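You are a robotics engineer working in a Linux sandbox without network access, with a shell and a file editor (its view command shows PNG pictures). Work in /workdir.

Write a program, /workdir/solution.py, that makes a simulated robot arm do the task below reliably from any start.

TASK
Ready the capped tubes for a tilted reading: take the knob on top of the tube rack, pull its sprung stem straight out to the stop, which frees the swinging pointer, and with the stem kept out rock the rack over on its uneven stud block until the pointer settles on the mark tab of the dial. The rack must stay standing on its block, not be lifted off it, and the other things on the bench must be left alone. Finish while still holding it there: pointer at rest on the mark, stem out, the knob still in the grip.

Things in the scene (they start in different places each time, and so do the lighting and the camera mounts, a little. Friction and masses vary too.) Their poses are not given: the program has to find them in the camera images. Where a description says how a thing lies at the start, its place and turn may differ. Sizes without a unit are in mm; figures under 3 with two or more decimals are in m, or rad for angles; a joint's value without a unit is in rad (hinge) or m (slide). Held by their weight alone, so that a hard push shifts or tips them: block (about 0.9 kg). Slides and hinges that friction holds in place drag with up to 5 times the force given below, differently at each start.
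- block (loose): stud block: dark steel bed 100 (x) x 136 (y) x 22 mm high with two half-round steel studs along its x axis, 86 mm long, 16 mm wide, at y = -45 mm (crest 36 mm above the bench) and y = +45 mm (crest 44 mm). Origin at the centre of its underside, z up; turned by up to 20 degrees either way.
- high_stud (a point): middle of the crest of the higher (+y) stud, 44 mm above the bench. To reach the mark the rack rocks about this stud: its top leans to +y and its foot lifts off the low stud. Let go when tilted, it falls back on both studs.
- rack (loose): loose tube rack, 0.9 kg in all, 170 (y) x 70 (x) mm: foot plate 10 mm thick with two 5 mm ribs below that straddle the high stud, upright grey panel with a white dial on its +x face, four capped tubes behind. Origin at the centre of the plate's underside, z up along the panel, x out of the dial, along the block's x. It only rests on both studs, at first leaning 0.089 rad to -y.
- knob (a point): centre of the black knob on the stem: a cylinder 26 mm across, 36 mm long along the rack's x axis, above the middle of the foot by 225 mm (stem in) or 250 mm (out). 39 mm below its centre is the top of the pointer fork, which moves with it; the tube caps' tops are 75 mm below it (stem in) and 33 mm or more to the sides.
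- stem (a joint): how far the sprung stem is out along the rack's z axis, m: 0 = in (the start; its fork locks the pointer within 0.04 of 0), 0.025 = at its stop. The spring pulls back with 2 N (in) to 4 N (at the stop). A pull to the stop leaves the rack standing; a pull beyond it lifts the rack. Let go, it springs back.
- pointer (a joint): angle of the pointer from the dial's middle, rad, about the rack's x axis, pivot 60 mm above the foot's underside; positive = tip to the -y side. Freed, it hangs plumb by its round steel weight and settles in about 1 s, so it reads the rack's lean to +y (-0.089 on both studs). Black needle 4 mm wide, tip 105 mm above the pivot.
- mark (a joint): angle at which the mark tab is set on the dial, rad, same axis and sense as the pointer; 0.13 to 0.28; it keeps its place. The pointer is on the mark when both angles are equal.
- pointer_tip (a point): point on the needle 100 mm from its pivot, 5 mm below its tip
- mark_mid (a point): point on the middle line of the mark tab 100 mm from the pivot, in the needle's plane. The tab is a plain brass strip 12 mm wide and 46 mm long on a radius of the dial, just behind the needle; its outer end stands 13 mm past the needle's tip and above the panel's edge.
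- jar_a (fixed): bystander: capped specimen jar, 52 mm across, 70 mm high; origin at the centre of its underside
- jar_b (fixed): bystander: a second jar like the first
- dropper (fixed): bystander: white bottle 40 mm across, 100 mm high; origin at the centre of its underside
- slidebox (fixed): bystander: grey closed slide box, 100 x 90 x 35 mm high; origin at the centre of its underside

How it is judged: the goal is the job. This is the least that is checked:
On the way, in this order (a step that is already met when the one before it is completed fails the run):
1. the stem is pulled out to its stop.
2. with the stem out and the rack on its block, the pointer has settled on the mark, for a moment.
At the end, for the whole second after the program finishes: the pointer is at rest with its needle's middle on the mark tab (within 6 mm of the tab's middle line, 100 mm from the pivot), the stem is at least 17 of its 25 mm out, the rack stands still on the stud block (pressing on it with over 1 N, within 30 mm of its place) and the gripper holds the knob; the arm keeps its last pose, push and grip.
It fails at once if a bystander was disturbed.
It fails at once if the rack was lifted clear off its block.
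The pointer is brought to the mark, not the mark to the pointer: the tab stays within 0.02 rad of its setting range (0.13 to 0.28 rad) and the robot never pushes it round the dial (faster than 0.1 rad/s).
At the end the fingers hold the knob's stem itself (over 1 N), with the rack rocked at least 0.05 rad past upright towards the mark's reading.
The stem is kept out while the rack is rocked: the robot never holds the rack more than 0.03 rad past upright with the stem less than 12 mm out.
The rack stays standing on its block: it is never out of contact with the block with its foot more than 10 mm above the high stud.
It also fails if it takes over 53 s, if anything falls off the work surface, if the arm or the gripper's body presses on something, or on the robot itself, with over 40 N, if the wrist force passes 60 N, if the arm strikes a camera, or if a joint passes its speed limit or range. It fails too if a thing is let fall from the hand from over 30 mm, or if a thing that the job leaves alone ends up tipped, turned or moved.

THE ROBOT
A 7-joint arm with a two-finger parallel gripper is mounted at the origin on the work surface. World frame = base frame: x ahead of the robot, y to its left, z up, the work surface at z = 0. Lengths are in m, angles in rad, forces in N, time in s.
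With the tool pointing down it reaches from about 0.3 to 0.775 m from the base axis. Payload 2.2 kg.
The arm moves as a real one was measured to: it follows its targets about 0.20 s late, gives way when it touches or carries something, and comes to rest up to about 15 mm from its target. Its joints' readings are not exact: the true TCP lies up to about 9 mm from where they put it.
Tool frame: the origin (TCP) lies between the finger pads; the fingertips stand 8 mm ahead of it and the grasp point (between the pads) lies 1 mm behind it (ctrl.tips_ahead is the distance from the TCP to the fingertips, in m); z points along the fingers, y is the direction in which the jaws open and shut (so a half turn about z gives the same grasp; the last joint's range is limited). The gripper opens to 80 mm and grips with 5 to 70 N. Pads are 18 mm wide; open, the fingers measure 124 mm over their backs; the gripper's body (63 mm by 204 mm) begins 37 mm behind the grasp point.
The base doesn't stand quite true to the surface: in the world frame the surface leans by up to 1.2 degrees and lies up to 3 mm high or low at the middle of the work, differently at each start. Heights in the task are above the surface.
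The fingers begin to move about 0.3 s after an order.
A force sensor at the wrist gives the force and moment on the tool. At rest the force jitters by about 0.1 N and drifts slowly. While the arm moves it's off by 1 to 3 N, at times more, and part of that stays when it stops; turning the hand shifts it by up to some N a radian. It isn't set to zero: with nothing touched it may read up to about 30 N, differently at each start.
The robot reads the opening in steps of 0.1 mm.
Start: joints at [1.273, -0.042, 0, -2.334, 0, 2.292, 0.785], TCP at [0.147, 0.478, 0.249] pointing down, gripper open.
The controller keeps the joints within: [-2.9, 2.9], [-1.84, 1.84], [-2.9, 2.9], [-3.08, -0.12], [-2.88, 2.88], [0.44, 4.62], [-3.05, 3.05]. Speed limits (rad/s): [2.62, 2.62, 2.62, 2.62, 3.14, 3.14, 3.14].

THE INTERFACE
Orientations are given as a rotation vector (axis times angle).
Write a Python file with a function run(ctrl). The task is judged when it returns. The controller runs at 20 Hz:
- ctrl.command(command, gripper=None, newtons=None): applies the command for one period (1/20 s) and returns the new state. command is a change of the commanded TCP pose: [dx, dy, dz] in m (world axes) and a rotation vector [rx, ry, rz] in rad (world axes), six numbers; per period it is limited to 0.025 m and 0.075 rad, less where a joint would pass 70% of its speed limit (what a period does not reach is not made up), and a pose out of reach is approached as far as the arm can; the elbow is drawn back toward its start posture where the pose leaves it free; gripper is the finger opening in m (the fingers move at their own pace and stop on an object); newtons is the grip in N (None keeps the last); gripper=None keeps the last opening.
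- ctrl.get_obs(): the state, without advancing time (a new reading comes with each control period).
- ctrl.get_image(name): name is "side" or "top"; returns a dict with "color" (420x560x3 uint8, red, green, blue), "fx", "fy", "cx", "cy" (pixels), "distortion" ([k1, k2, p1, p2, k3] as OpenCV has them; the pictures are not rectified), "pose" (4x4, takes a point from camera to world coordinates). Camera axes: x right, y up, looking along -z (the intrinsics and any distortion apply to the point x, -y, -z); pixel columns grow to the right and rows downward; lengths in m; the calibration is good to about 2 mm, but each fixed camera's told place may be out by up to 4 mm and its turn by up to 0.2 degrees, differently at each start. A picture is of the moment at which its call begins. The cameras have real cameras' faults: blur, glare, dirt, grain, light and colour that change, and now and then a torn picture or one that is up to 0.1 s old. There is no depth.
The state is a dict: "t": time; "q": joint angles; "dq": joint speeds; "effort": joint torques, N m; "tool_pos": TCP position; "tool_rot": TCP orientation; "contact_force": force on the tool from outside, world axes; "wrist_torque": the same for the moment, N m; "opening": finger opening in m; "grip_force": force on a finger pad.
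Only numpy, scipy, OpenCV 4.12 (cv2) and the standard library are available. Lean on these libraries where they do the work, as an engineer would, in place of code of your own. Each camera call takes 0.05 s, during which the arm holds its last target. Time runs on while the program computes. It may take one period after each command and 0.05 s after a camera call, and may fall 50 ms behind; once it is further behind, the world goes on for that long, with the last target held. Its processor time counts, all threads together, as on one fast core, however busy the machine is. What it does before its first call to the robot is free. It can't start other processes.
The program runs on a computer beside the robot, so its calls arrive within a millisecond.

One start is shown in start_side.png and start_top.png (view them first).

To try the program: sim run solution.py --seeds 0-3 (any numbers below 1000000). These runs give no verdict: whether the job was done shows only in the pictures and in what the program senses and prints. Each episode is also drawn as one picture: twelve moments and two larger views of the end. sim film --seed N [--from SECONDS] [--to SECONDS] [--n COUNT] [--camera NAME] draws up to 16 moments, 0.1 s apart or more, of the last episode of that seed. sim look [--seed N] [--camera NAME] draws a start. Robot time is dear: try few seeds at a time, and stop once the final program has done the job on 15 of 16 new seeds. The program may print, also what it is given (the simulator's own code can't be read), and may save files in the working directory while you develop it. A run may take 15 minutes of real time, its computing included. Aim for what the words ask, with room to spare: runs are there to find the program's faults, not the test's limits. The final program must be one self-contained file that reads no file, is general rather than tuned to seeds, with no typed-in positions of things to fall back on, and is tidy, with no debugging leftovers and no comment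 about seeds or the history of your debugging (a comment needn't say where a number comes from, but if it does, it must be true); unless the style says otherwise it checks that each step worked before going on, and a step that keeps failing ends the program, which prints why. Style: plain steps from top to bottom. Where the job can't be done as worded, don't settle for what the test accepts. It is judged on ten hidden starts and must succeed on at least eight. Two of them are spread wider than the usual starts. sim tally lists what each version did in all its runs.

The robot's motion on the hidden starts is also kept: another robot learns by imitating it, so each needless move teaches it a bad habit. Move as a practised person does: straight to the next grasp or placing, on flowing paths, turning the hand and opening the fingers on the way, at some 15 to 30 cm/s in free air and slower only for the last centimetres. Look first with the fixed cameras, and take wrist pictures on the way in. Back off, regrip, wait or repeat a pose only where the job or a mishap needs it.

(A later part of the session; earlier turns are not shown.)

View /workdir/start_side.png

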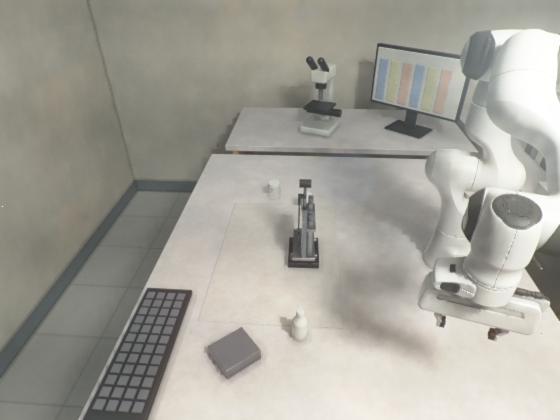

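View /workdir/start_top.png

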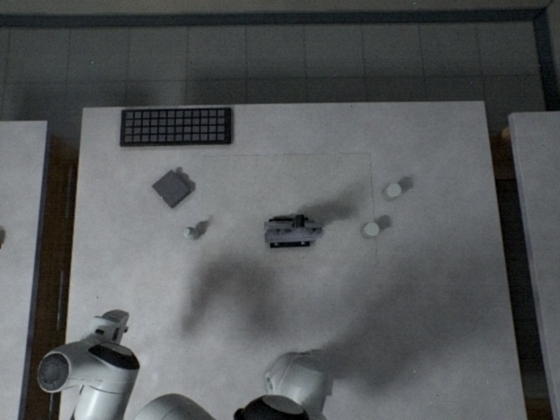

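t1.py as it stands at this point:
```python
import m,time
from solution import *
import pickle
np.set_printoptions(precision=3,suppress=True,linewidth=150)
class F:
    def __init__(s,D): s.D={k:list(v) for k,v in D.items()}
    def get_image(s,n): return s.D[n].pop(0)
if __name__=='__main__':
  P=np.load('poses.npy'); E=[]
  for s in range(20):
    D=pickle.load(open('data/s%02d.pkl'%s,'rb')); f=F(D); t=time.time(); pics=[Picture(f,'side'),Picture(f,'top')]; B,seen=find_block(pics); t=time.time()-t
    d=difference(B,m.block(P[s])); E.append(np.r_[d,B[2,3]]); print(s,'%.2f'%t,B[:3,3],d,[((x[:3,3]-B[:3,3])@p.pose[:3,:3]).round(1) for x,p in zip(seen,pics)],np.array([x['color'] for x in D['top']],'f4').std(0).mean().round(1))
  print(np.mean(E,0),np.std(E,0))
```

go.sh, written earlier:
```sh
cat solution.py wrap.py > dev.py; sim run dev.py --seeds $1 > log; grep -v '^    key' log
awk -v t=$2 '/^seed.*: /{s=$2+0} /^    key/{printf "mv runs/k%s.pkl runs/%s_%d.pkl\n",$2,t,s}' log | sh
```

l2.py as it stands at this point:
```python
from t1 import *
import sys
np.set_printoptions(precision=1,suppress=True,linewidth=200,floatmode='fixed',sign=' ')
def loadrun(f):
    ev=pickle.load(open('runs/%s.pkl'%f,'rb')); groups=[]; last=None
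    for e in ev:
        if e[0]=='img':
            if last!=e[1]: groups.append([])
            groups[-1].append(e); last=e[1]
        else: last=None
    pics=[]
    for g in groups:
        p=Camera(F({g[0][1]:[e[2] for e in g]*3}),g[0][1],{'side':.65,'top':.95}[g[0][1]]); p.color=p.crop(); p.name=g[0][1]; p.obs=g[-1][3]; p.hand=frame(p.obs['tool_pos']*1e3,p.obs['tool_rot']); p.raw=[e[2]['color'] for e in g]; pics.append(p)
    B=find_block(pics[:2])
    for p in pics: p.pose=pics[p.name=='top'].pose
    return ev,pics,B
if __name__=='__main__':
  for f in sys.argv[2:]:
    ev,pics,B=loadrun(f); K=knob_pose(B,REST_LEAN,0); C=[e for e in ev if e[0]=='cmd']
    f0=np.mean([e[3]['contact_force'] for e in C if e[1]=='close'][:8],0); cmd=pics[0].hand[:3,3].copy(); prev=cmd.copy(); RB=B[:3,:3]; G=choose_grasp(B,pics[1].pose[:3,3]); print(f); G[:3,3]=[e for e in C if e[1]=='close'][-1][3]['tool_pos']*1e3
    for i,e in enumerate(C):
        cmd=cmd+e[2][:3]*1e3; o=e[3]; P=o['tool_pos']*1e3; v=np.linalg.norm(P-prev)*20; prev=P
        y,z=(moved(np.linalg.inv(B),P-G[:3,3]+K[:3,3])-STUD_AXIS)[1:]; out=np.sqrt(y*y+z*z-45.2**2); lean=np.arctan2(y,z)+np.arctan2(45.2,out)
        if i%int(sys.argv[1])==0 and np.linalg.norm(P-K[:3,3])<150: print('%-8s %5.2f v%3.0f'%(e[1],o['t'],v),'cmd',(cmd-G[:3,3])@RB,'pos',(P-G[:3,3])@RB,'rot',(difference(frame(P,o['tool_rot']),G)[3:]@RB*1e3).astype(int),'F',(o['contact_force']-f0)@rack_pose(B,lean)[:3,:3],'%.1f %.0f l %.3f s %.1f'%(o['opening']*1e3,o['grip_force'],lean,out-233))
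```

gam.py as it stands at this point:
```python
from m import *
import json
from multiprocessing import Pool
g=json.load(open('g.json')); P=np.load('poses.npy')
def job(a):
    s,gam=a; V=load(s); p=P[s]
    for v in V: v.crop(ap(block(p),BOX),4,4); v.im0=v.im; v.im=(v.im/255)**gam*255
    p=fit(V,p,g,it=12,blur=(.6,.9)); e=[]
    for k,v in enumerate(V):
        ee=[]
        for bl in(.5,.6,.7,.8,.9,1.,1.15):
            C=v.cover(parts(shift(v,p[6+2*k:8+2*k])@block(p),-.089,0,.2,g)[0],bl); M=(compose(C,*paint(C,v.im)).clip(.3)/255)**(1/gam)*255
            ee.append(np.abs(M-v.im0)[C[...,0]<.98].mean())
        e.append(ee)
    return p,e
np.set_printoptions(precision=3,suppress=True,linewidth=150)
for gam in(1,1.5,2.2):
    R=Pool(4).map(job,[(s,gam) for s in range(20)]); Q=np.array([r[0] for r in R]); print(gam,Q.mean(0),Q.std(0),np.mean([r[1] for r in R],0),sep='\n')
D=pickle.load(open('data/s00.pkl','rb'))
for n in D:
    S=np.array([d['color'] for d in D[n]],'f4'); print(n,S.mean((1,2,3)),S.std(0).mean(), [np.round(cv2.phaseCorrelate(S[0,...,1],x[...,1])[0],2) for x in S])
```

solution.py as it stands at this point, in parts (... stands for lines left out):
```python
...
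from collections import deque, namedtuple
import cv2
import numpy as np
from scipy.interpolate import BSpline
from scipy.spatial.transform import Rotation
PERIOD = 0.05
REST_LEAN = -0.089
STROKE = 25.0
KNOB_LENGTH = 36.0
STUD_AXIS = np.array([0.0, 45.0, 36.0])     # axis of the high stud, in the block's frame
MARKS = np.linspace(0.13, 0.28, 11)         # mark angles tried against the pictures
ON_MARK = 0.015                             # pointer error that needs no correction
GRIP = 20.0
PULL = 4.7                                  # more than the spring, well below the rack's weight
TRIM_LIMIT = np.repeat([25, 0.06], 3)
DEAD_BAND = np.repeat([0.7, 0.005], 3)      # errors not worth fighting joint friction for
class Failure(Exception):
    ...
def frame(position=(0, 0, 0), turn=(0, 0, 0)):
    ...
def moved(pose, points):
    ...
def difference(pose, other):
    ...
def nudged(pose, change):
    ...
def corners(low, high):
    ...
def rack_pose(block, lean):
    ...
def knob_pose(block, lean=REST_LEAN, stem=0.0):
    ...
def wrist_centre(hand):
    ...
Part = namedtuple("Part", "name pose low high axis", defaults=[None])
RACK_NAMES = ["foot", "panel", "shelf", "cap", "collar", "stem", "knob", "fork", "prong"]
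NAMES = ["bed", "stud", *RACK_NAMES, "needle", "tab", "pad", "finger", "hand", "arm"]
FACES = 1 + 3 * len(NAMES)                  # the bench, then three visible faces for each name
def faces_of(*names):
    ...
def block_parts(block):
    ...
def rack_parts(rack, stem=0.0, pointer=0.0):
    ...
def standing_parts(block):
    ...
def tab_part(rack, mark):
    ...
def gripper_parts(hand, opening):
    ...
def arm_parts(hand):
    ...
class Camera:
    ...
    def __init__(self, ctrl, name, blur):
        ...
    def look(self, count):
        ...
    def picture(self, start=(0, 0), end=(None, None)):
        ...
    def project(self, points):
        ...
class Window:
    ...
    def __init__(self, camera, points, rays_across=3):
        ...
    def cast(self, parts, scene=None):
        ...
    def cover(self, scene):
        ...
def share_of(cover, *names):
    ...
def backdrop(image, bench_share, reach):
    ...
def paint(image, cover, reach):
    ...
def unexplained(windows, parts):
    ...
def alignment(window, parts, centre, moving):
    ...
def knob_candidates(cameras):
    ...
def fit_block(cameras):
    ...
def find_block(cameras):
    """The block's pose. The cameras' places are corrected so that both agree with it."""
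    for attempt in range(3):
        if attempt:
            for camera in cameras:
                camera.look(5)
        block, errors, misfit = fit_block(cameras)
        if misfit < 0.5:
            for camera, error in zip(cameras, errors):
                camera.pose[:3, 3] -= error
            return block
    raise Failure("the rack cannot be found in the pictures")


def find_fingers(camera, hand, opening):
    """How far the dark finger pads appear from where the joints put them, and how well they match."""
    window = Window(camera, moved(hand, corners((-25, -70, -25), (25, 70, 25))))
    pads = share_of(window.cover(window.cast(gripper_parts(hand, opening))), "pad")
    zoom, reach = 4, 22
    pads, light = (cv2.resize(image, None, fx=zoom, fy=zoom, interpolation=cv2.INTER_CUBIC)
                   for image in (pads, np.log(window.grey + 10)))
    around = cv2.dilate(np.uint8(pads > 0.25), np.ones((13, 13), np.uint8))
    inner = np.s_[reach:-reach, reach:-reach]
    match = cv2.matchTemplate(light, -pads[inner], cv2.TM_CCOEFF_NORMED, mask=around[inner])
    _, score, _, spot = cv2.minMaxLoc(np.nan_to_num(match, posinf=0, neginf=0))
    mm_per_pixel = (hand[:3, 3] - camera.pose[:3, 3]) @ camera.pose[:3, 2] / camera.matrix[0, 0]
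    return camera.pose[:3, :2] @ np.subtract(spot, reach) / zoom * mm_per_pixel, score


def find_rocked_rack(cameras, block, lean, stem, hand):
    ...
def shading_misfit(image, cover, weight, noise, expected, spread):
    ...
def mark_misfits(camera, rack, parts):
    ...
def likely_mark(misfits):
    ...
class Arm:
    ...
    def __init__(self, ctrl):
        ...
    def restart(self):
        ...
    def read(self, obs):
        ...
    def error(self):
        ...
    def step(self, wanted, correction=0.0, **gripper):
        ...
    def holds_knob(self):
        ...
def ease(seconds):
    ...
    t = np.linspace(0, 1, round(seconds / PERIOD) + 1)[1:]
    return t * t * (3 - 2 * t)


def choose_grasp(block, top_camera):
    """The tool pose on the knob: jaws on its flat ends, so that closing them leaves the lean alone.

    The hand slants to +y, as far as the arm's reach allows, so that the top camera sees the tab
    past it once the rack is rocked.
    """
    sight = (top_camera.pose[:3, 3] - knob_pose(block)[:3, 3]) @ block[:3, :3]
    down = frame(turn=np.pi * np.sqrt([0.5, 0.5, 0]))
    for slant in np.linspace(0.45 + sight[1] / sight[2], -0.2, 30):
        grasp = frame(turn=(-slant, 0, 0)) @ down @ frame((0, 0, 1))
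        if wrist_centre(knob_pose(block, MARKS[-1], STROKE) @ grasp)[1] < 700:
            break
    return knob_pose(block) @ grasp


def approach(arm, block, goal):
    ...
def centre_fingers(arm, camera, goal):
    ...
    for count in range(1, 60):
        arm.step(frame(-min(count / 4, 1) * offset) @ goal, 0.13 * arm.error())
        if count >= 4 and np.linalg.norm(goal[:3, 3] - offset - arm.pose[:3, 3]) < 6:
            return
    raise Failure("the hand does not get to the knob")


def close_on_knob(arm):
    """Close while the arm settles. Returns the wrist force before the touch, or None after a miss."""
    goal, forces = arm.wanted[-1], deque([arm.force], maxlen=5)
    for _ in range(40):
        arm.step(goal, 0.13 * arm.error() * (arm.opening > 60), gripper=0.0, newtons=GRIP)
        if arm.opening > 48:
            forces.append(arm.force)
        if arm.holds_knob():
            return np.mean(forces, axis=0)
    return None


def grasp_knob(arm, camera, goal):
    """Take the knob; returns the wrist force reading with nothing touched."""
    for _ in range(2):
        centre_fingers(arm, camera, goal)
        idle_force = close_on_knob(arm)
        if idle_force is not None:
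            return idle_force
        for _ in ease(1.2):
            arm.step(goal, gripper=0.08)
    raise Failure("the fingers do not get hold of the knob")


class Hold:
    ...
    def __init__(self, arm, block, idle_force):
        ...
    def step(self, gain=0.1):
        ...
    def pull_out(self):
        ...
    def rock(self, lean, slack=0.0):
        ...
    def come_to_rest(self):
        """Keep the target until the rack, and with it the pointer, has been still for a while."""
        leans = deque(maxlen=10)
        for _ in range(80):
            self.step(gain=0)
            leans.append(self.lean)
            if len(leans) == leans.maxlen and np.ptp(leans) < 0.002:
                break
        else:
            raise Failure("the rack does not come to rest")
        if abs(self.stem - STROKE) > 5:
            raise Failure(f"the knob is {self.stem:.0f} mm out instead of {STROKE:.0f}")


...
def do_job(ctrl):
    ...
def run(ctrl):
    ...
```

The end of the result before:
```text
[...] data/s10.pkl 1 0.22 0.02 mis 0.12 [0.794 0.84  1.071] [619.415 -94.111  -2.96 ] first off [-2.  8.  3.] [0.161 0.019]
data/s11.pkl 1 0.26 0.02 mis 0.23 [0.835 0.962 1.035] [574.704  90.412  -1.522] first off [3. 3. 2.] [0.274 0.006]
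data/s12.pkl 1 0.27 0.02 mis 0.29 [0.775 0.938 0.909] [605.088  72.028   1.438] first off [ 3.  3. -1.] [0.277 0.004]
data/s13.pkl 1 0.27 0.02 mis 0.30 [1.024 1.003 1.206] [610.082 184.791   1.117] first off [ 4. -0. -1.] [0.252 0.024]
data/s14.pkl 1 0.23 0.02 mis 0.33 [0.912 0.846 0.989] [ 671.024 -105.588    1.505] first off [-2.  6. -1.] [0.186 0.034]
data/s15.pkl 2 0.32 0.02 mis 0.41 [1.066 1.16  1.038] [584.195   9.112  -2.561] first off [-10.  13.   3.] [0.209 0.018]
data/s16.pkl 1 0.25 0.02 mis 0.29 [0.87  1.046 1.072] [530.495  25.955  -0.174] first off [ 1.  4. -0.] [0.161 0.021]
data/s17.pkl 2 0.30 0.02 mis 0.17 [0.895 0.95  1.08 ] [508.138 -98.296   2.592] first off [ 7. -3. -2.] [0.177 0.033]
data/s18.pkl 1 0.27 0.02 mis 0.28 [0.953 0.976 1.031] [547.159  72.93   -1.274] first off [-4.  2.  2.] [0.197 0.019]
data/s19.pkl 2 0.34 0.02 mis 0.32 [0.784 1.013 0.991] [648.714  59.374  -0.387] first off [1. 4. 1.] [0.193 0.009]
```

```bash
cd /workdir; sed -i 's/if misfit < 0.5:/if misfit < 0.6:/' solution.py; sed -i 's/^POST=False/POST=True/' wrap.py; sed -i "s/p.color=p.crop()/p.color=p.picture()/; s/'top':.95/'top':.85/" l2.py; sh go.sh 100-105 c | grep -v drawn
cat > chk.py <<'E'
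from l2 import *
np.set_printoptions(precision=3,suppress=True,linewidth=220)
def state(ev,B,hand):
    G=[e for e in ev if e[1]=='close_on_knob'][-1][3]['tool_pos']*1e3; K=knob_pose(B)[:3,3]
    y,z=(moved(np.linalg.inv(B),hand[:3,3]-G+K)-STUD_AXIS)[1:]; out=np.sqrt(y*y+z*z-45.2**2); return np.arctan2(y,z)+np.arctan2(45.2,out),out-233,frame(K-G)@hand
rows=[]
for f in sys.argv[1:]:
    ev,pics,B=loadrun(f); side,top=pics[-2:]; l,s,hand=state(ev,B,top.hand); R,lean,parts=find_rocked_rack([side,top],B,l,s,hand); mk=likely_mark(mark_misfits(top,R,parts))
    C=[e for e in ev if e[0]=='cmd']; P=np.array([e[3]['tool_pos'] for e in C])*1e3; cl=[e for e in C if e[1]=='close_on_knob']; f0=np.mean([e[3]['contact_force'] for e in cl[-8:-3]],0)
    S=np.array([state(ev,B,frame(e[3]['tool_pos']*1e3,e[3]['tool_rot']))[:2] for e in C]); po=[i for i,e in enumerate(C) if e[1]=='pull_out'][-1]
    T={}
    for e in C: T[e[1]]=T.get(e[1],0)+.05
    print(f,B[:2,3].round(),'yaw %.2f'%np.arctan2(B[1,0],B[0,0]),'kin %.3f vis %.3f mark %.3f±%.3f'%(l,lean,*mk),'slide',((R[:3,3]-rack_pose(B,lean)[:3,3])@B[:3,:3]).round(1),'lastsec %.2fmm'%np.linalg.norm(P[-1]-P[-21]),'stem max %.1f min %.1f'%(S[po:po+12,1].max(),S[po:,1].min()),'Fclose',((C[C.index(cl[-1]) if 0 else [i for i,e in enumerate(C) if e[1]=='pull_out'][1]][3]['contact_force']-f0)@B[:3,:3]).round(1),' '.join('%.1f'%v for v in T.values()))
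    r=[]
    for p in (top,side):
        u,v=p.project(moved(R,(5,-20,155))).astype(int); cr=p.color[v-19:v+19,u-19:u+19]
        cr=(cr/np.median(p.color[v-40:v+40,u-40:u+40].reshape(-1,3),0))**.8*190; g=cr.mean(2,keepdims=True); cr=g+2*(cr-g)
        r.append(cv2.resize(cr.clip(0,255).astype('u1'),None,fx=8,fy=8,interpolation=cv2.INTER_CUBIC))
    t=np.hstack(r); cv2.putText(t,f,(5,20),0,.7,(255,0,0),2); rows.append(t)
while len(rows)%3: rows.append(rows[0]*0)
cv2.imwrite('a.png',np.vstack([np.hstack(rows[i:i+3]) for i in range(0,len(rows),3)])[...,::-1])
E
python3 chk.py c_{100..105}
```

View /workdir/a.png

```text
seed 100: ran (12.31 s, 0.41 s of it while the program computed)
  peaks (forces smoothed over 0.04 s; joint_speed as a share of its limit): {'wrist_N': 6.35, 'joint_speed': 0.2}
  printed:
    Rack found; the mark reads 0.257 +- 0.014 rad.
    Stem at its stop after 25.2 mm, pulling 5.4 N.
    The rack leans 0.256 rad; the mark reads 0.243 +- 0.006 rad.
    Holding the pointer on the mark, stem 25.2 mm out, pulling 4.6 N.
seed 101: ran (13.75 s, 0.45 s of it while the program computed)
  peaks (forces smoothed over 0.04 s; joint_speed as a share of its limit): {'wrist_N': 6.34, 'joint_speed': 0.19}
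  printed:
    Rack found; the mark reads 0.259 +- 0.017 rad.
    Stem at its stop after 25.4 mm, pulling 4.7 N.
    The rack leans 0.248 rad; the mark reads 0.273 +- 0.006 rad.
    The rack leans 0.276 rad; the mark reads 0.276 +- 0.004 rad.
    Holding the pointer on the mark, stem 23.7 mm out, pulling 5.1 N.
seed 102: ran (13.3 s, 0.45 s of it while the program computed)
  peaks (forces smoothed over 0.04 s; joint_speed as a share of its limit): {'wrist_N': 6.8, 'joint_speed': 0.18}
  printed:
    Rack found; the mark reads 0.251 +- 0.033 rad.
    Stem at its stop after 25.7 mm, pulling 5.7 N.
    The rack leans 0.245 rad; the mark reads 0.270 +- 0.008 rad.
    The rack leans 0.270 rad; the mark reads 0.272 +- 0.007 rad.
    Holding the pointer on the mark, stem 22.8 mm out, pulling 4.8 N.
seed 103: ran (13.72 s, 0.42 s of it while the program computed)
  peaks (forces smoothed over 0.04 s; joint_speed as a share of its limit): {'wrist_N': 6.32, 'joint_speed': 0.22}
  printed:
    Rack found; the mark reads 0.188 +- 0.034 rad.
    Stem at its stop after 25.3 mm, pulling 4.8 N.
    The rack leans 0.182 rad; the mark reads 0.238 +- 0.012 rad.
    The rack leans 0.229 rad; the mark reads 0.244 +- 0.010 rad.
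    Holding the pointer on the mark, stem 22.6 mm out, pulling 5.3 N.
seed 104: ran (11.92 s, 0.37 s of it while the program computed)
  peaks (forces smoothed over 0.04 s; joint_speed as a share of its limit): {'wrist_N': 6.52, 'joint_speed': 0.19}
  printed:
    Rack found; the mark reads 0.229 +- 0.020 rad.
    Stem at its stop after 24.9 mm, pulling 4.9 N.
    The rack leans 0.219 rad; the mark reads 0.230 +- 0.009 rad.
    Holding the pointer on the mark, stem 23.2 mm out, pulling 4.4 N.
seed 105: ran (11.82 s, 0.33 s of it while the program computed)
  peaks (forces smoothed over 0.04 s; joint_speed as a share of its limit): {'wrist_N': 6.66, 'joint_speed': 0.19}
  printed:
    Rack found; the mark reads 0.193 +- 0.042 rad.
    Stem at its stop after 25.5 mm, pulling 5.5 N.
    The rack leans 0.188 rad; the mark reads 0.196 +- 0.008 rad.
    Holding the pointer on the mark, stem 23.7 mm out, pulling 4.8 N.
6 run
c_100 [562.000 -12.000] yaw -0.31 kin 0.250 vis 0.252 mark 0.239±0.005 slide [ 2.500  2.600 -1.500] lastsec 0.76mm stem max 25.3 min 24.2 Fclose [-0.400 -0.200 -0.500] 3.3 0.2 0.8 1.3 2.6 0.5 0.1 1.0
c_101 [ 586.000   86.000] yaw 0.07 kin 0.279 vis 0.272 mark 0.273±0.006 slide [-4.900  1.700 -1.500] lastsec 0.65mm stem max 25.5 min 22.7 Fclose [ 0.800  0.400  2.100] 3.0 0.4 0.8 1.4 3.8 0.5 0.1 1.0
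c_102 [ 517.000  137.000] yaw -0.13 kin 0.271 vis 0.268 mark 0.268±0.012 slide [ 4.000  1.300 -0.100] lastsec 0.45mm stem max 25.7 min 21.2 Fclose [ 0.200 -0.100 -0.400] 2.8 0.2 0.8 1.3 3.8 0.5 0.1 1.0
c_103 [ 422.000 -162.000] yaw 0.24 kin 0.241 vis 0.234 mark 0.258±0.013 slide [-0.300  1.800 -1.400] lastsec 0.97mm stem max 26.0 min 22.5 Fclose [-0.700  0.100 -0.700] 3.4 0.2 0.8 1.3 3.7 0.5 0.1 1.0
c_104 [ 569.000   93.000] yaw -0.25 kin 0.224 vis 0.218 mark 0.229±0.010 slide [-3.300  2.100 -1.500] lastsec 0.87mm stem max 25.7 min 22.2 Fclose [ 1.000  0.400  0.300] 3.0 0.2 0.8 1.3 2.5 0.5 0.1 1.0
c_105 [ 530.000   71.000] yaw -0.00 kin 0.190 vis 0.189 mark 0.200±0.008 slide [-0.900  1.500 -0.600] lastsec 0.24mm stem max 25.5 min 23.6 Fclose [ 0.100  0.200  1.700] 2.9 0.3 0.8 1.4 2.3 0.5 0.1 1.0
```

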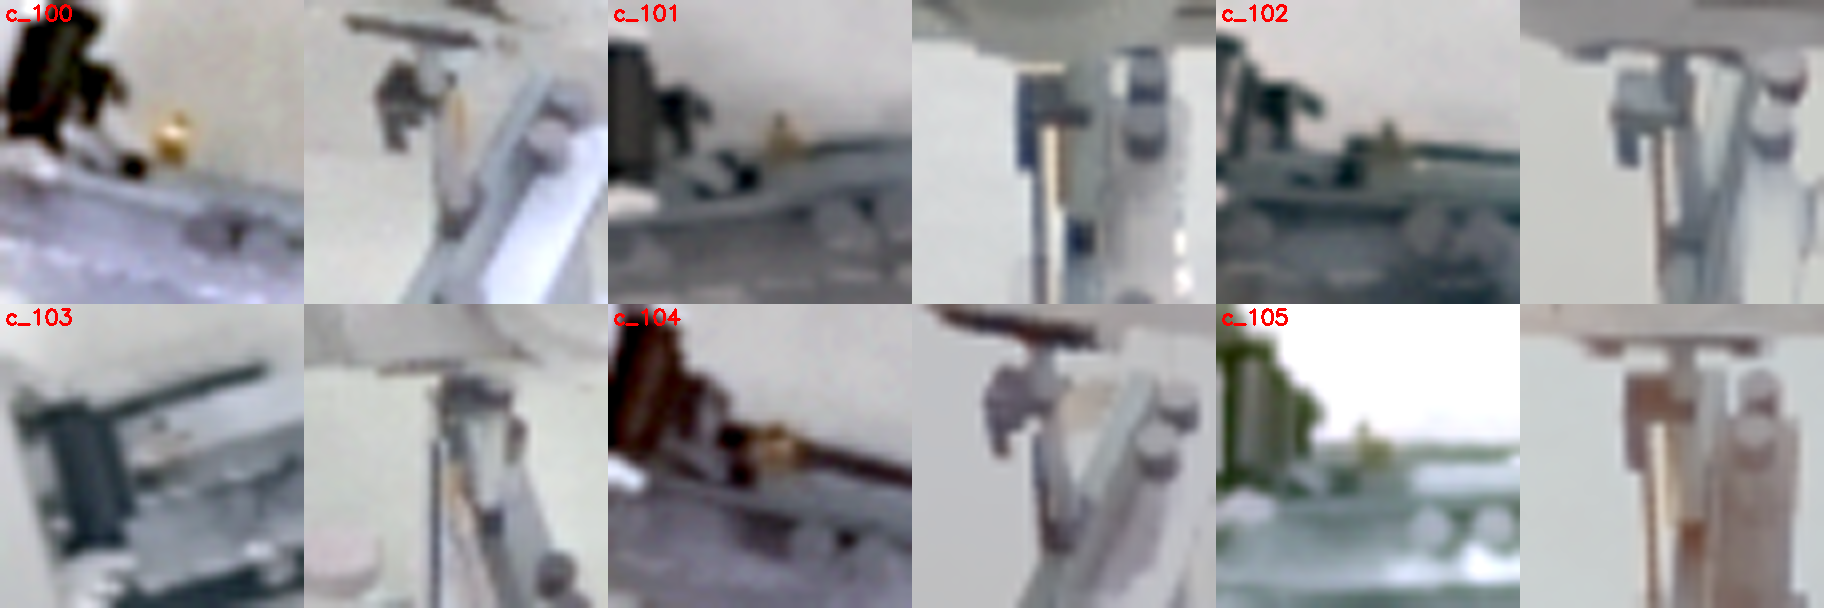

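```bash
cd /workdir; python3 - <<'E'
s=open('solution.py').read()
s=s.replace('''    zoom, reach = 4, 22
''','''    if pads.sum() < 3:                      # hidden behind the hand
        return np.zeros(3), 0.0
    zoom, reach = 4, 18
''')
s=s.replace('''        leans = deque(maxlen=10)
        for _ in range(80):
            self.step(gain=0)
            leans.append(self.lean)
            if len(leans) == leans.maxlen and np.ptp(leans) < 0.002:''','''        places = deque(maxlen=10)
        for _ in range(120):
            self.step(gain=0)
            places.append(self.arm.pose[:3, 3])
            if len(places) == places.maxlen and np.ptp(places, axis=0).max() < 0.5:''')
open('solution.py','w').write(s)
E
cat > t3.py <<'E'
from l2 import *
np.set_printoptions(precision=2)
for f in ['b_%d'%i for i in (0,1,2,3,5,6,9,10,13,14,16,17)]+['c_%d'%i for i in range(100,106)]:
    ev,pics,B=loadrun(f); p=pics[2]; op=p.obs['opening']*1e3; p.shots=p.shots[[len(p.raw)-1]]
    w=Window(p, moved(p.hand, corners((-25, -70, -25), (25, 70, 25)))); print(f,*find_fingers(p,p.hand,op),'area %.1f'%share_of(w.cover(w.cast(gripper_parts(p.hand,op))),'pad').sum())
for x,y in [(380,-220),(380,220),(720,-200),(700,200),(680,150),(550,0)]:
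    for yaw in(-.35,.35):
        B=frame((x,y,0),(0,0,yaw)); G=choose_grasp(B,pics[1]); w=Window(pics[0], moved(G, corners((-25, -70, -25), (25, 70, 25))))
        E=knob_pose(B,.28,25)@np.linalg.inv(knob_pose(B))@G
        print(x,y,yaw,'slant %.2f'%np.arcsin(-G[:3,2]@B[:3,1]),'reach %.0f'%wrist_centre(E)[1],'pad area %.1f'%share_of(w.cover(w.cast(gripper_parts(G,80))),'pad').sum())
E
python3 t3.py; time (for s in $(seq 200 259); do f=$(sim look --seed $s --camera top | awk '{print $2}'); mv $f data/look_$s.png; done)
cat > scan.py <<'E'
from t1 import *
import glob
D=pickle.load(open('data/s00.pkl','rb')); c=Camera(F(D),'top',.85); R=[]
x,y=np.meshgrid(np.arange(340,740,5.),np.arange(-260,260,5.)); uv=np.float32(c.project(np.dstack([x,y,0*x+70])))
for f in sorted(glob.glob('data/look_*')):
    g=np.log(cv2.imread(f).mean(2)+5); b=cv2.blur(cv2.morphologyEx(g,cv2.MORPH_BLACKHAT,np.ones((41,41),'u1')),(41,25)); i=cv2.remap(b,uv,None,1).argmax(); R.append((f[10:13],int(x.flat[i]),int(y.flat[i])))
print(R)
E
python3 scan.py
```

```text
b_0 [-2.84  4.49 -6.61] 0.8092365264892578 area 41.0
b_1 [-7.39 -1.47  1.20] 0.7386783957481384 area 19.7
b_2 [-2.35 -1.26  1.33] 0.7867733836174011 area 12.7
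b_3 [-3.99 -2.78  3.46] 0.6755455136299133 area 10.4
b_5 [-4.87  2.34 -3.96] 0.7742064595222473 area 42.9
b_6 [-6.11  0.72 -1.63] 0.6123359799385071 area 25.7
b_9 [-0.34  2.09 -2.96] 0.692533016204834 area 18.4
b_10 [-5.31  2.37 -3.75] 0.8003696203231812 area 20.3
b_13 [-1.42  0.61 -1.04] 0.7455008029937744 area 40.6
b_14 [-2.45 -0.26 -0.02] 0.40303483605384827 area 7.3
b_16 [-6.52  0.13 -0.71] 0.4722219407558441 area 29.3
b_17 [-6.92 -2.08  1.79] 0.655899703502655 area 16.6
c_100 [-4.67  0.87 -1.85] 0.8234162926673889 area 30.8
c_101 [-4.95  0.28 -1.16] 0.4690752923488617 area 26.7
c_102 [-4.63  0.17 -0.62] 0.649975061416626 area 38.6
c_103 [-5.68 -1.43  1.23] 0.7522495985031128 area 10.4
c_104 [-5.09  1.25 -2.30] 0.5959257483482361 area 36.1
c_105 [-4.95 -0.38 -0.04] 0.5525519251823425 area 24.1
380 -220 -0.35 slant 0.60 reach 392 pad area 8.6
380 -220 0.35 slant 0.64 reach 217 pad area 4.0
380 220 -0.35 slant 0.21 reach 548 pad area 39.0
380 220 0.35 slant 0.25 reach 453 pad area 36.3
720 -200 -0.35 slant -0.13 reach 700 pad area 30.7
720 -200 0.35 slant 0.73 reach 549 pad area 0.0
700 200 -0.35 slant -0.29 reach 718 pad area 54.1
700 200 0.35 slant 0.37 reach 669 pad area 20.8
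680 150 -0.35 slant -0.18 reach 699 pad area 49.8
680 150 0.35 slant 0.41 reach 626 pad area 17.8
550 0 -0.35 slant 0.35 reach 591 pad area 27.1
550 0 0.35 slant 0.50 reach 442 pad area 12.8
[('200', 650, -45), ('201', 705, 30), ('202', 520, -55), ('203', 495, -40), ('204', 545, 60), ('205', 685, -90), ('206', 615, 0), ('207', 450, -100), ('208', 515, 80), ('209', 570, 40), ('210', 615, 130), ('211', 450, 85), ('212', 505, -35), ('213', 565, 25), ('214', 565, -70), ('215', 530, -90), ('216', 495, 70), ('217', 580, -45), ('218', 600, -5), ('219', 665, -115), ('220', 580, -45), ('221', 465, -35), ('222', 440, 25), ('223', 665, 15), ('224', 490, 10), ('225', 580, -105), ('226', 555, -55), ('227', 495, -115), ('228', 585, -95), ('229', 565, 125), ('230', 580, -60), ('231', 555, 40), ('232', 570, -30), ('233', 500, 105), ('234', 565, -120), ('235', 440, -100), ('236', 560, -110), ('237', 595, -145), ('238', 520, -30), ('239', 615, -110), ('240', 590, -60), ('241', 610, 25), ('242', 435, 140), ('243', 520, 170), ('244', 490, -75), ('245', 420, -85), ('246', 605, -105), ('247', 585, 100), ('248', 455, -105), ('249', 595, 110), ('250', 575, -75), ('251', 540, 70), ('252', 590, 70), ('253', 575, -70), ('254', 460, 80), ('255', 590, 70), ('256', 600, 100), ('257', 570, 0), ('258', 515, 15), ('259', 600, 35)]

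real	2m2.614s
user	0m1.606s
sys	0m0.461s
```

```bash
cd /workdir; cat > t4.py <<'E'
from l2 import *
np.set_printoptions(precision=2)
for f in ['b_%d'%i for i in (0,1,2,3,5,13,14,17)]+['c_103']:
    ev,pics,B=loadrun(f); q=np.array([e[3]['q'] for e in ev]); print(f,B[:2,3],'reach %.0f'%wrist_centre(pics[-1].hand)[1],q[-1],q.min(0),q.max(0))
E
python3 t4.py; sim film --seed 103 --n 12 --camera side
```

```text
b_0 [677.85  -2.64] reach 687 [ 0.28  0.74 -0.18 -1.06 -0.27  1.55 -0.31] [ 0.11 -0.19 -0.38 -2.38 -0.27  1.55 -0.47] [ 1.27  0.74  0.00 -1.06  0.01  2.29  0.79]
b_1 [ 489.53   13.13] reach 404 [ 0.21 -0.12  0.15 -2.37 -0.84  2.03 -0.27] [ 0.17 -0.34 -0.36 -2.42 -0.84  1.95 -0.62] [ 1.27 -0.04  0.15 -2.33  0.00  2.30  0.79]
b_2 [ 427.43 -135.39] reach 425 [-0.05 -0.06  0.14 -2.30 -0.76  1.79 -0.07] [-0.12 -0.49 -0.39 -2.54 -0.76  1.79 -0.33] [ 1.27 -0.04  0.15 -2.30  0.00  2.29  0.79]
b_3 [ 563.23 -166.89] reach 458 [ 0.09  0.09 -0.06 -2.16 -1.02  2.03 -0.22] [ 0.01 -0.38 -0.41 -2.49 -1.02  1.93 -0.56] [ 1.27  0.15  0.00 -2.12  0.00  2.34  0.79]
b_5 [ 670.08  151.53] reach 688 [ 0.51  0.74 -0.19 -1.05 -0.29  1.56 -0.25] [ 0.35 -0.11 -0.31 -2.33 -0.29  1.56 -0.40] [ 1.27  0.74  0.00 -1.05  0.00  2.29  0.79]
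b_13 [ 610.09  184.81] reach 651 [ 0.60  0.57 -0.16 -1.34 -0.32  1.61 -0.13] [ 0.45 -0.11 -0.30 -2.33 -0.32  1.61 -0.28] [ 1.27  0.57  0.00 -1.34  0.00  2.29  0.79]
b_14 [ 671.22 -105.93] reach 551 [ 0.40  0.37 -0.33 -1.81 -0.92  2.09 -0.43] [ 0.22 -0.22 -0.40 -2.38 -0.92  1.97 -0.79] [ 1.27  0.45  0.00 -1.72  0.00  2.29  0.79]
b_17 [508.09 -98.24] reach 464 [ 0.13  0.05  0.02 -2.16 -0.80  1.87 -0.15] [ 0.03 -0.38 -0.40 -2.47 -0.80  1.87 -0.44] [ 1.27  0.05  0.03 -2.16  0.00  2.29  0.79]
c_103 [ 421.51 -162.14] reach 305 [-0.31 -0.36  0.34 -2.66 -1.08  2.20 -0.28] [-0.31 -0.60 -0.40 -2.66 -1.08  1.84 -0.71] [ 1.27 -0.04  0.34 -2.33  0.00  2.44  0.79]
picture: /workdir/pics/part_1_103.png
```

View /workdir/pics/part_1_103.png

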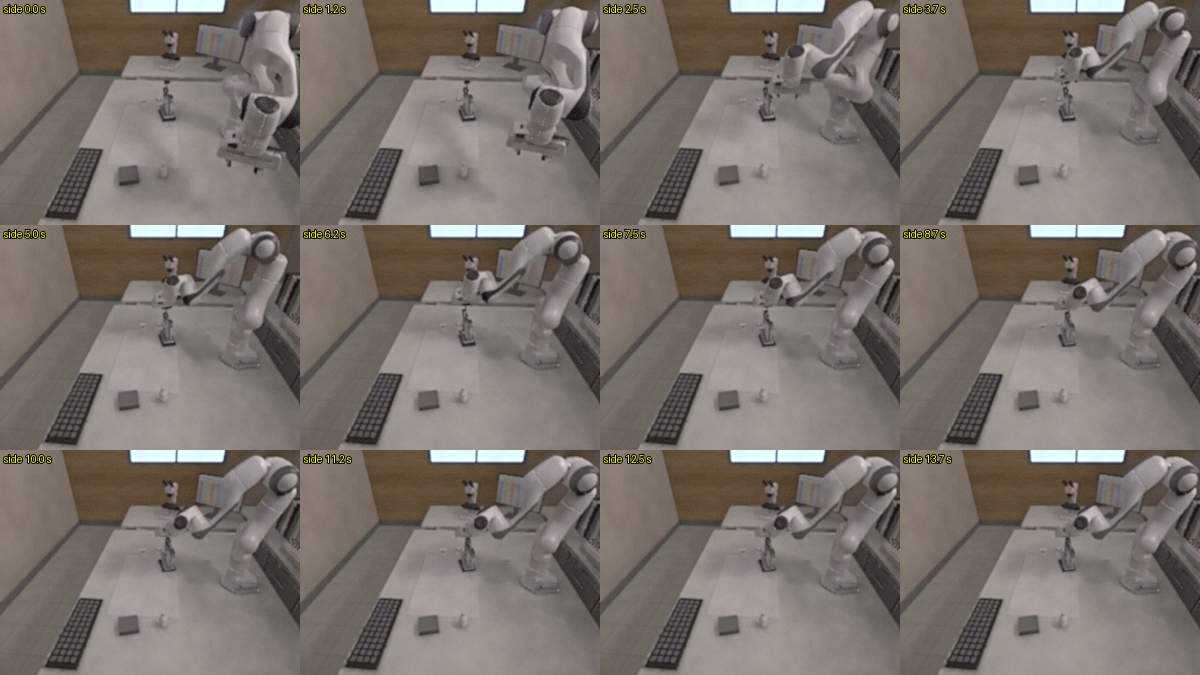

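```bash
cd /workdir; python3 - <<'E'
s=open('solution.py').read()
s=s.replace("np.linspace(0.45 + sight[1] / sight[2], -0.2, 30)","np.linspace(min(0.45 + sight[1] / sight[2], 0.62), -0.2, 30)")
s=s.replace("if wrist_centre(knob_pose(block, MARKS[-1], STROKE) @ grasp)[1] < 700:","if 260 < wrist_centre(knob_pose(block, MARKS[-1], STROKE) @ grasp)[1] < 700:")
s=s.replace('''    The hand slants to +y, as far as the arm's reach allows, so that the top camera sees the tab
    past it once the rack is rocked.''','''    The hand slants to +y, so that the top camera sees the tab past it once the rack is rocked.
    It slants less where the elbow would otherwise end up stretched or folded to its limit.''')
open('solution.py','w').write(s)
E
sh go.sh 201,205,219,242,243,245 c | grep -v drawn; python3 chk.py c_{201,205,219,242,243,245}
```

View /workdir/a.png

```text
seed 201: ran (14.17 s, 0.42 s of it while the program computed)
  peaks (forces smoothed over 0.04 s; joint_speed as a share of its limit): {'wrist_N': 6.46, 'joint_speed': 0.22}
  printed:
    Rack found; the mark reads 0.227 +- 0.015 rad.
    Stem at its stop after 25.6 mm, pulling 4.8 N.
    The rack leans 0.216 rad; the mark reads 0.259 +- 0.006 rad.
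    The rack leans 0.261 rad; the mark reads 0.265 +- 0.002 rad.
    Holding the pointer on the mark, stem 24.3 mm out, pulling 5.0 N.
seed 205: ran (14.05 s, 0.45 s of it while the program computed)
  peaks (forces smoothed over 0.04 s; joint_speed as a share of its limit): {'wrist_N': 5.83, 'joint_speed': 0.28}
  printed:
    Rack found; the mark reads 0.165 +- 0.019 rad.
    Stem at its stop after 24.6 mm, pulling 5.2 N.
    The rack leans 0.155 rad; the mark reads 0.179 +- 0.005 rad.
    The rack leans 0.184 rad; the mark reads 0.185 +- 0.005 rad.
    Holding the pointer on the mark, stem 25.0 mm out, pulling 4.9 N.
seed 219: ran (14.16 s, 0.46 s of it while the program computed)
  peaks (forces smoothed over 0.04 s; joint_speed as a share of its limit): {'wrist_N': 6.2, 'joint_speed': 0.21}
  printed:
    Rack found; the mark reads 0.194 +- 0.038 rad.
    Stem at its stop after 25.6 mm, pulling 4.5 N.
    The rack leans 0.189 rad; the mark reads 0.230 +- 0.022 rad.
    The rack leans 0.230 rad; the mark reads 0.228 +- 0.019 rad.
    Holding the pointer on the mark, stem 22.0 mm out, pulling 5.1 N.
seed 242: ran (12.76 s, 0.51 s of it while the program computed)
  peaks (forces smoothed over 0.04 s; joint_speed as a share of its limit): {'wrist_N': 6.81, 'joint_speed': 0.16}
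  printed:
    Rack found; the mark reads 0.220 +- 0.019 rad.
    Stem at its stop after 24.9 mm, pulling 4.7 N.
    The rack leans 0.228 rad; the mark reads 0.252 +- 0.006 rad.
    The rack leans 0.250 rad; the mark reads 0.261 +- 0.007 rad.
    Holding the pointer on the mark, stem 22.4 mm out, pulling 4.9 N.
seed 243: ran (13.22 s, 0.47 s of it while the program computed)
  peaks (forces smoothed over 0.04 s; joint_speed as a share of its limit): {'wrist_N': 6.6, 'joint_speed': 0.24}
  printed:
    Rack found; the mark reads 0.224 +- 0.021 rad.
    Stem at its stop after 25.5 mm, pulling 4.2 N.
    The rack leans 0.218 rad; the mark reads 0.250 +- 0.013 rad.
    The rack leans 0.251 rad; the mark reads 0.253 +- 0.010 rad.
    Holding the pointer on the mark, stem 24.6 mm out, pulling 4.6 N.
seed 245: ran (11.8 s, 0.3 s of it while the program computed)
  peaks (forces smoothed over 0.04 s; joint_speed as a share of its limit): {'wrist_N': 6.17, 'joint_speed': 0.18}
  printed:
    Rack found; the mark reads 0.154 +- 0.021 rad.
    Stem at its stop after 25.0 mm, pulling 4.7 N.
    The rack leans 0.147 rad; the mark reads 0.139 +- 0.006 rad.
    Holding the pointer on the mark, stem 23.3 mm out, pulling 4.8 N.
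6 run
c_201 [ 668.000   18.000] yaw 0.06 kin 0.264 vis 0.259 mark 0.267±0.004 slide [-1.500  1.900 -1.300] lastsec 0.47mm stem max 25.7 min 23.8 Fclose [-1.600  0.300  3.000] 3.4 0.4 0.8 1.5 3.8 0.5 0.1 1.0
c_205 [696.000 -82.000] yaw -0.20 kin 0.185 vis 0.184 mark 0.187±0.004 slide [-1.300  2.700 -1.600] lastsec 0.07mm stem max 25.6 min 23.8 Fclose [-0.200 -0.200  0.800] 3.7 0.5 0.8 1.3 3.4 0.5 0.1 1.0
c_219 [627.000 -98.000] yaw 0.35 kin 0.241 vis 0.236 mark 0.218±0.033 slide [-5.100  1.200 -1.400] lastsec 0.65mm stem max 26.0 min 22.0 Fclose [-1.300  0.500  1.100] 3.6 0.4 0.8 1.4 3.6 0.5 0.1 1.0
c_242 [ 431.000  170.000] yaw -0.26 kin 0.247 vis 0.249 mark 0.270±0.006 slide [ 2.000  3.100  0.000] lastsec 0.25mm stem max 26.0 min 21.5 Fclose [-0.400  0.000 -0.100] 2.5 0.2 0.8 1.2 3.7 0.5 0.1 1.0
c_243 [ 496.000  176.000] yaw 0.29 kin 0.254 vis 0.249 mark 0.258±0.014 slide [-3.900  2.300 -0.600] lastsec 0.01mm stem max 25.7 min 24.6 Fclose [ 0.700  0.300  1.200] 2.6 0.4 0.8 1.4 3.7 0.5 0.1 1.0
c_245 [438.000 -71.000] yaw -0.26 kin 0.156 vis 0.151 mark 0.150±0.008 slide [-1.000  2.800 -0.800] lastsec 0.01mm stem max 25.8 min 22.8 Fclose [-0.200  0.500 -0.300] 3.1 0.4 0.8 1.3 2.2 0.5 0.1 1.0
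```

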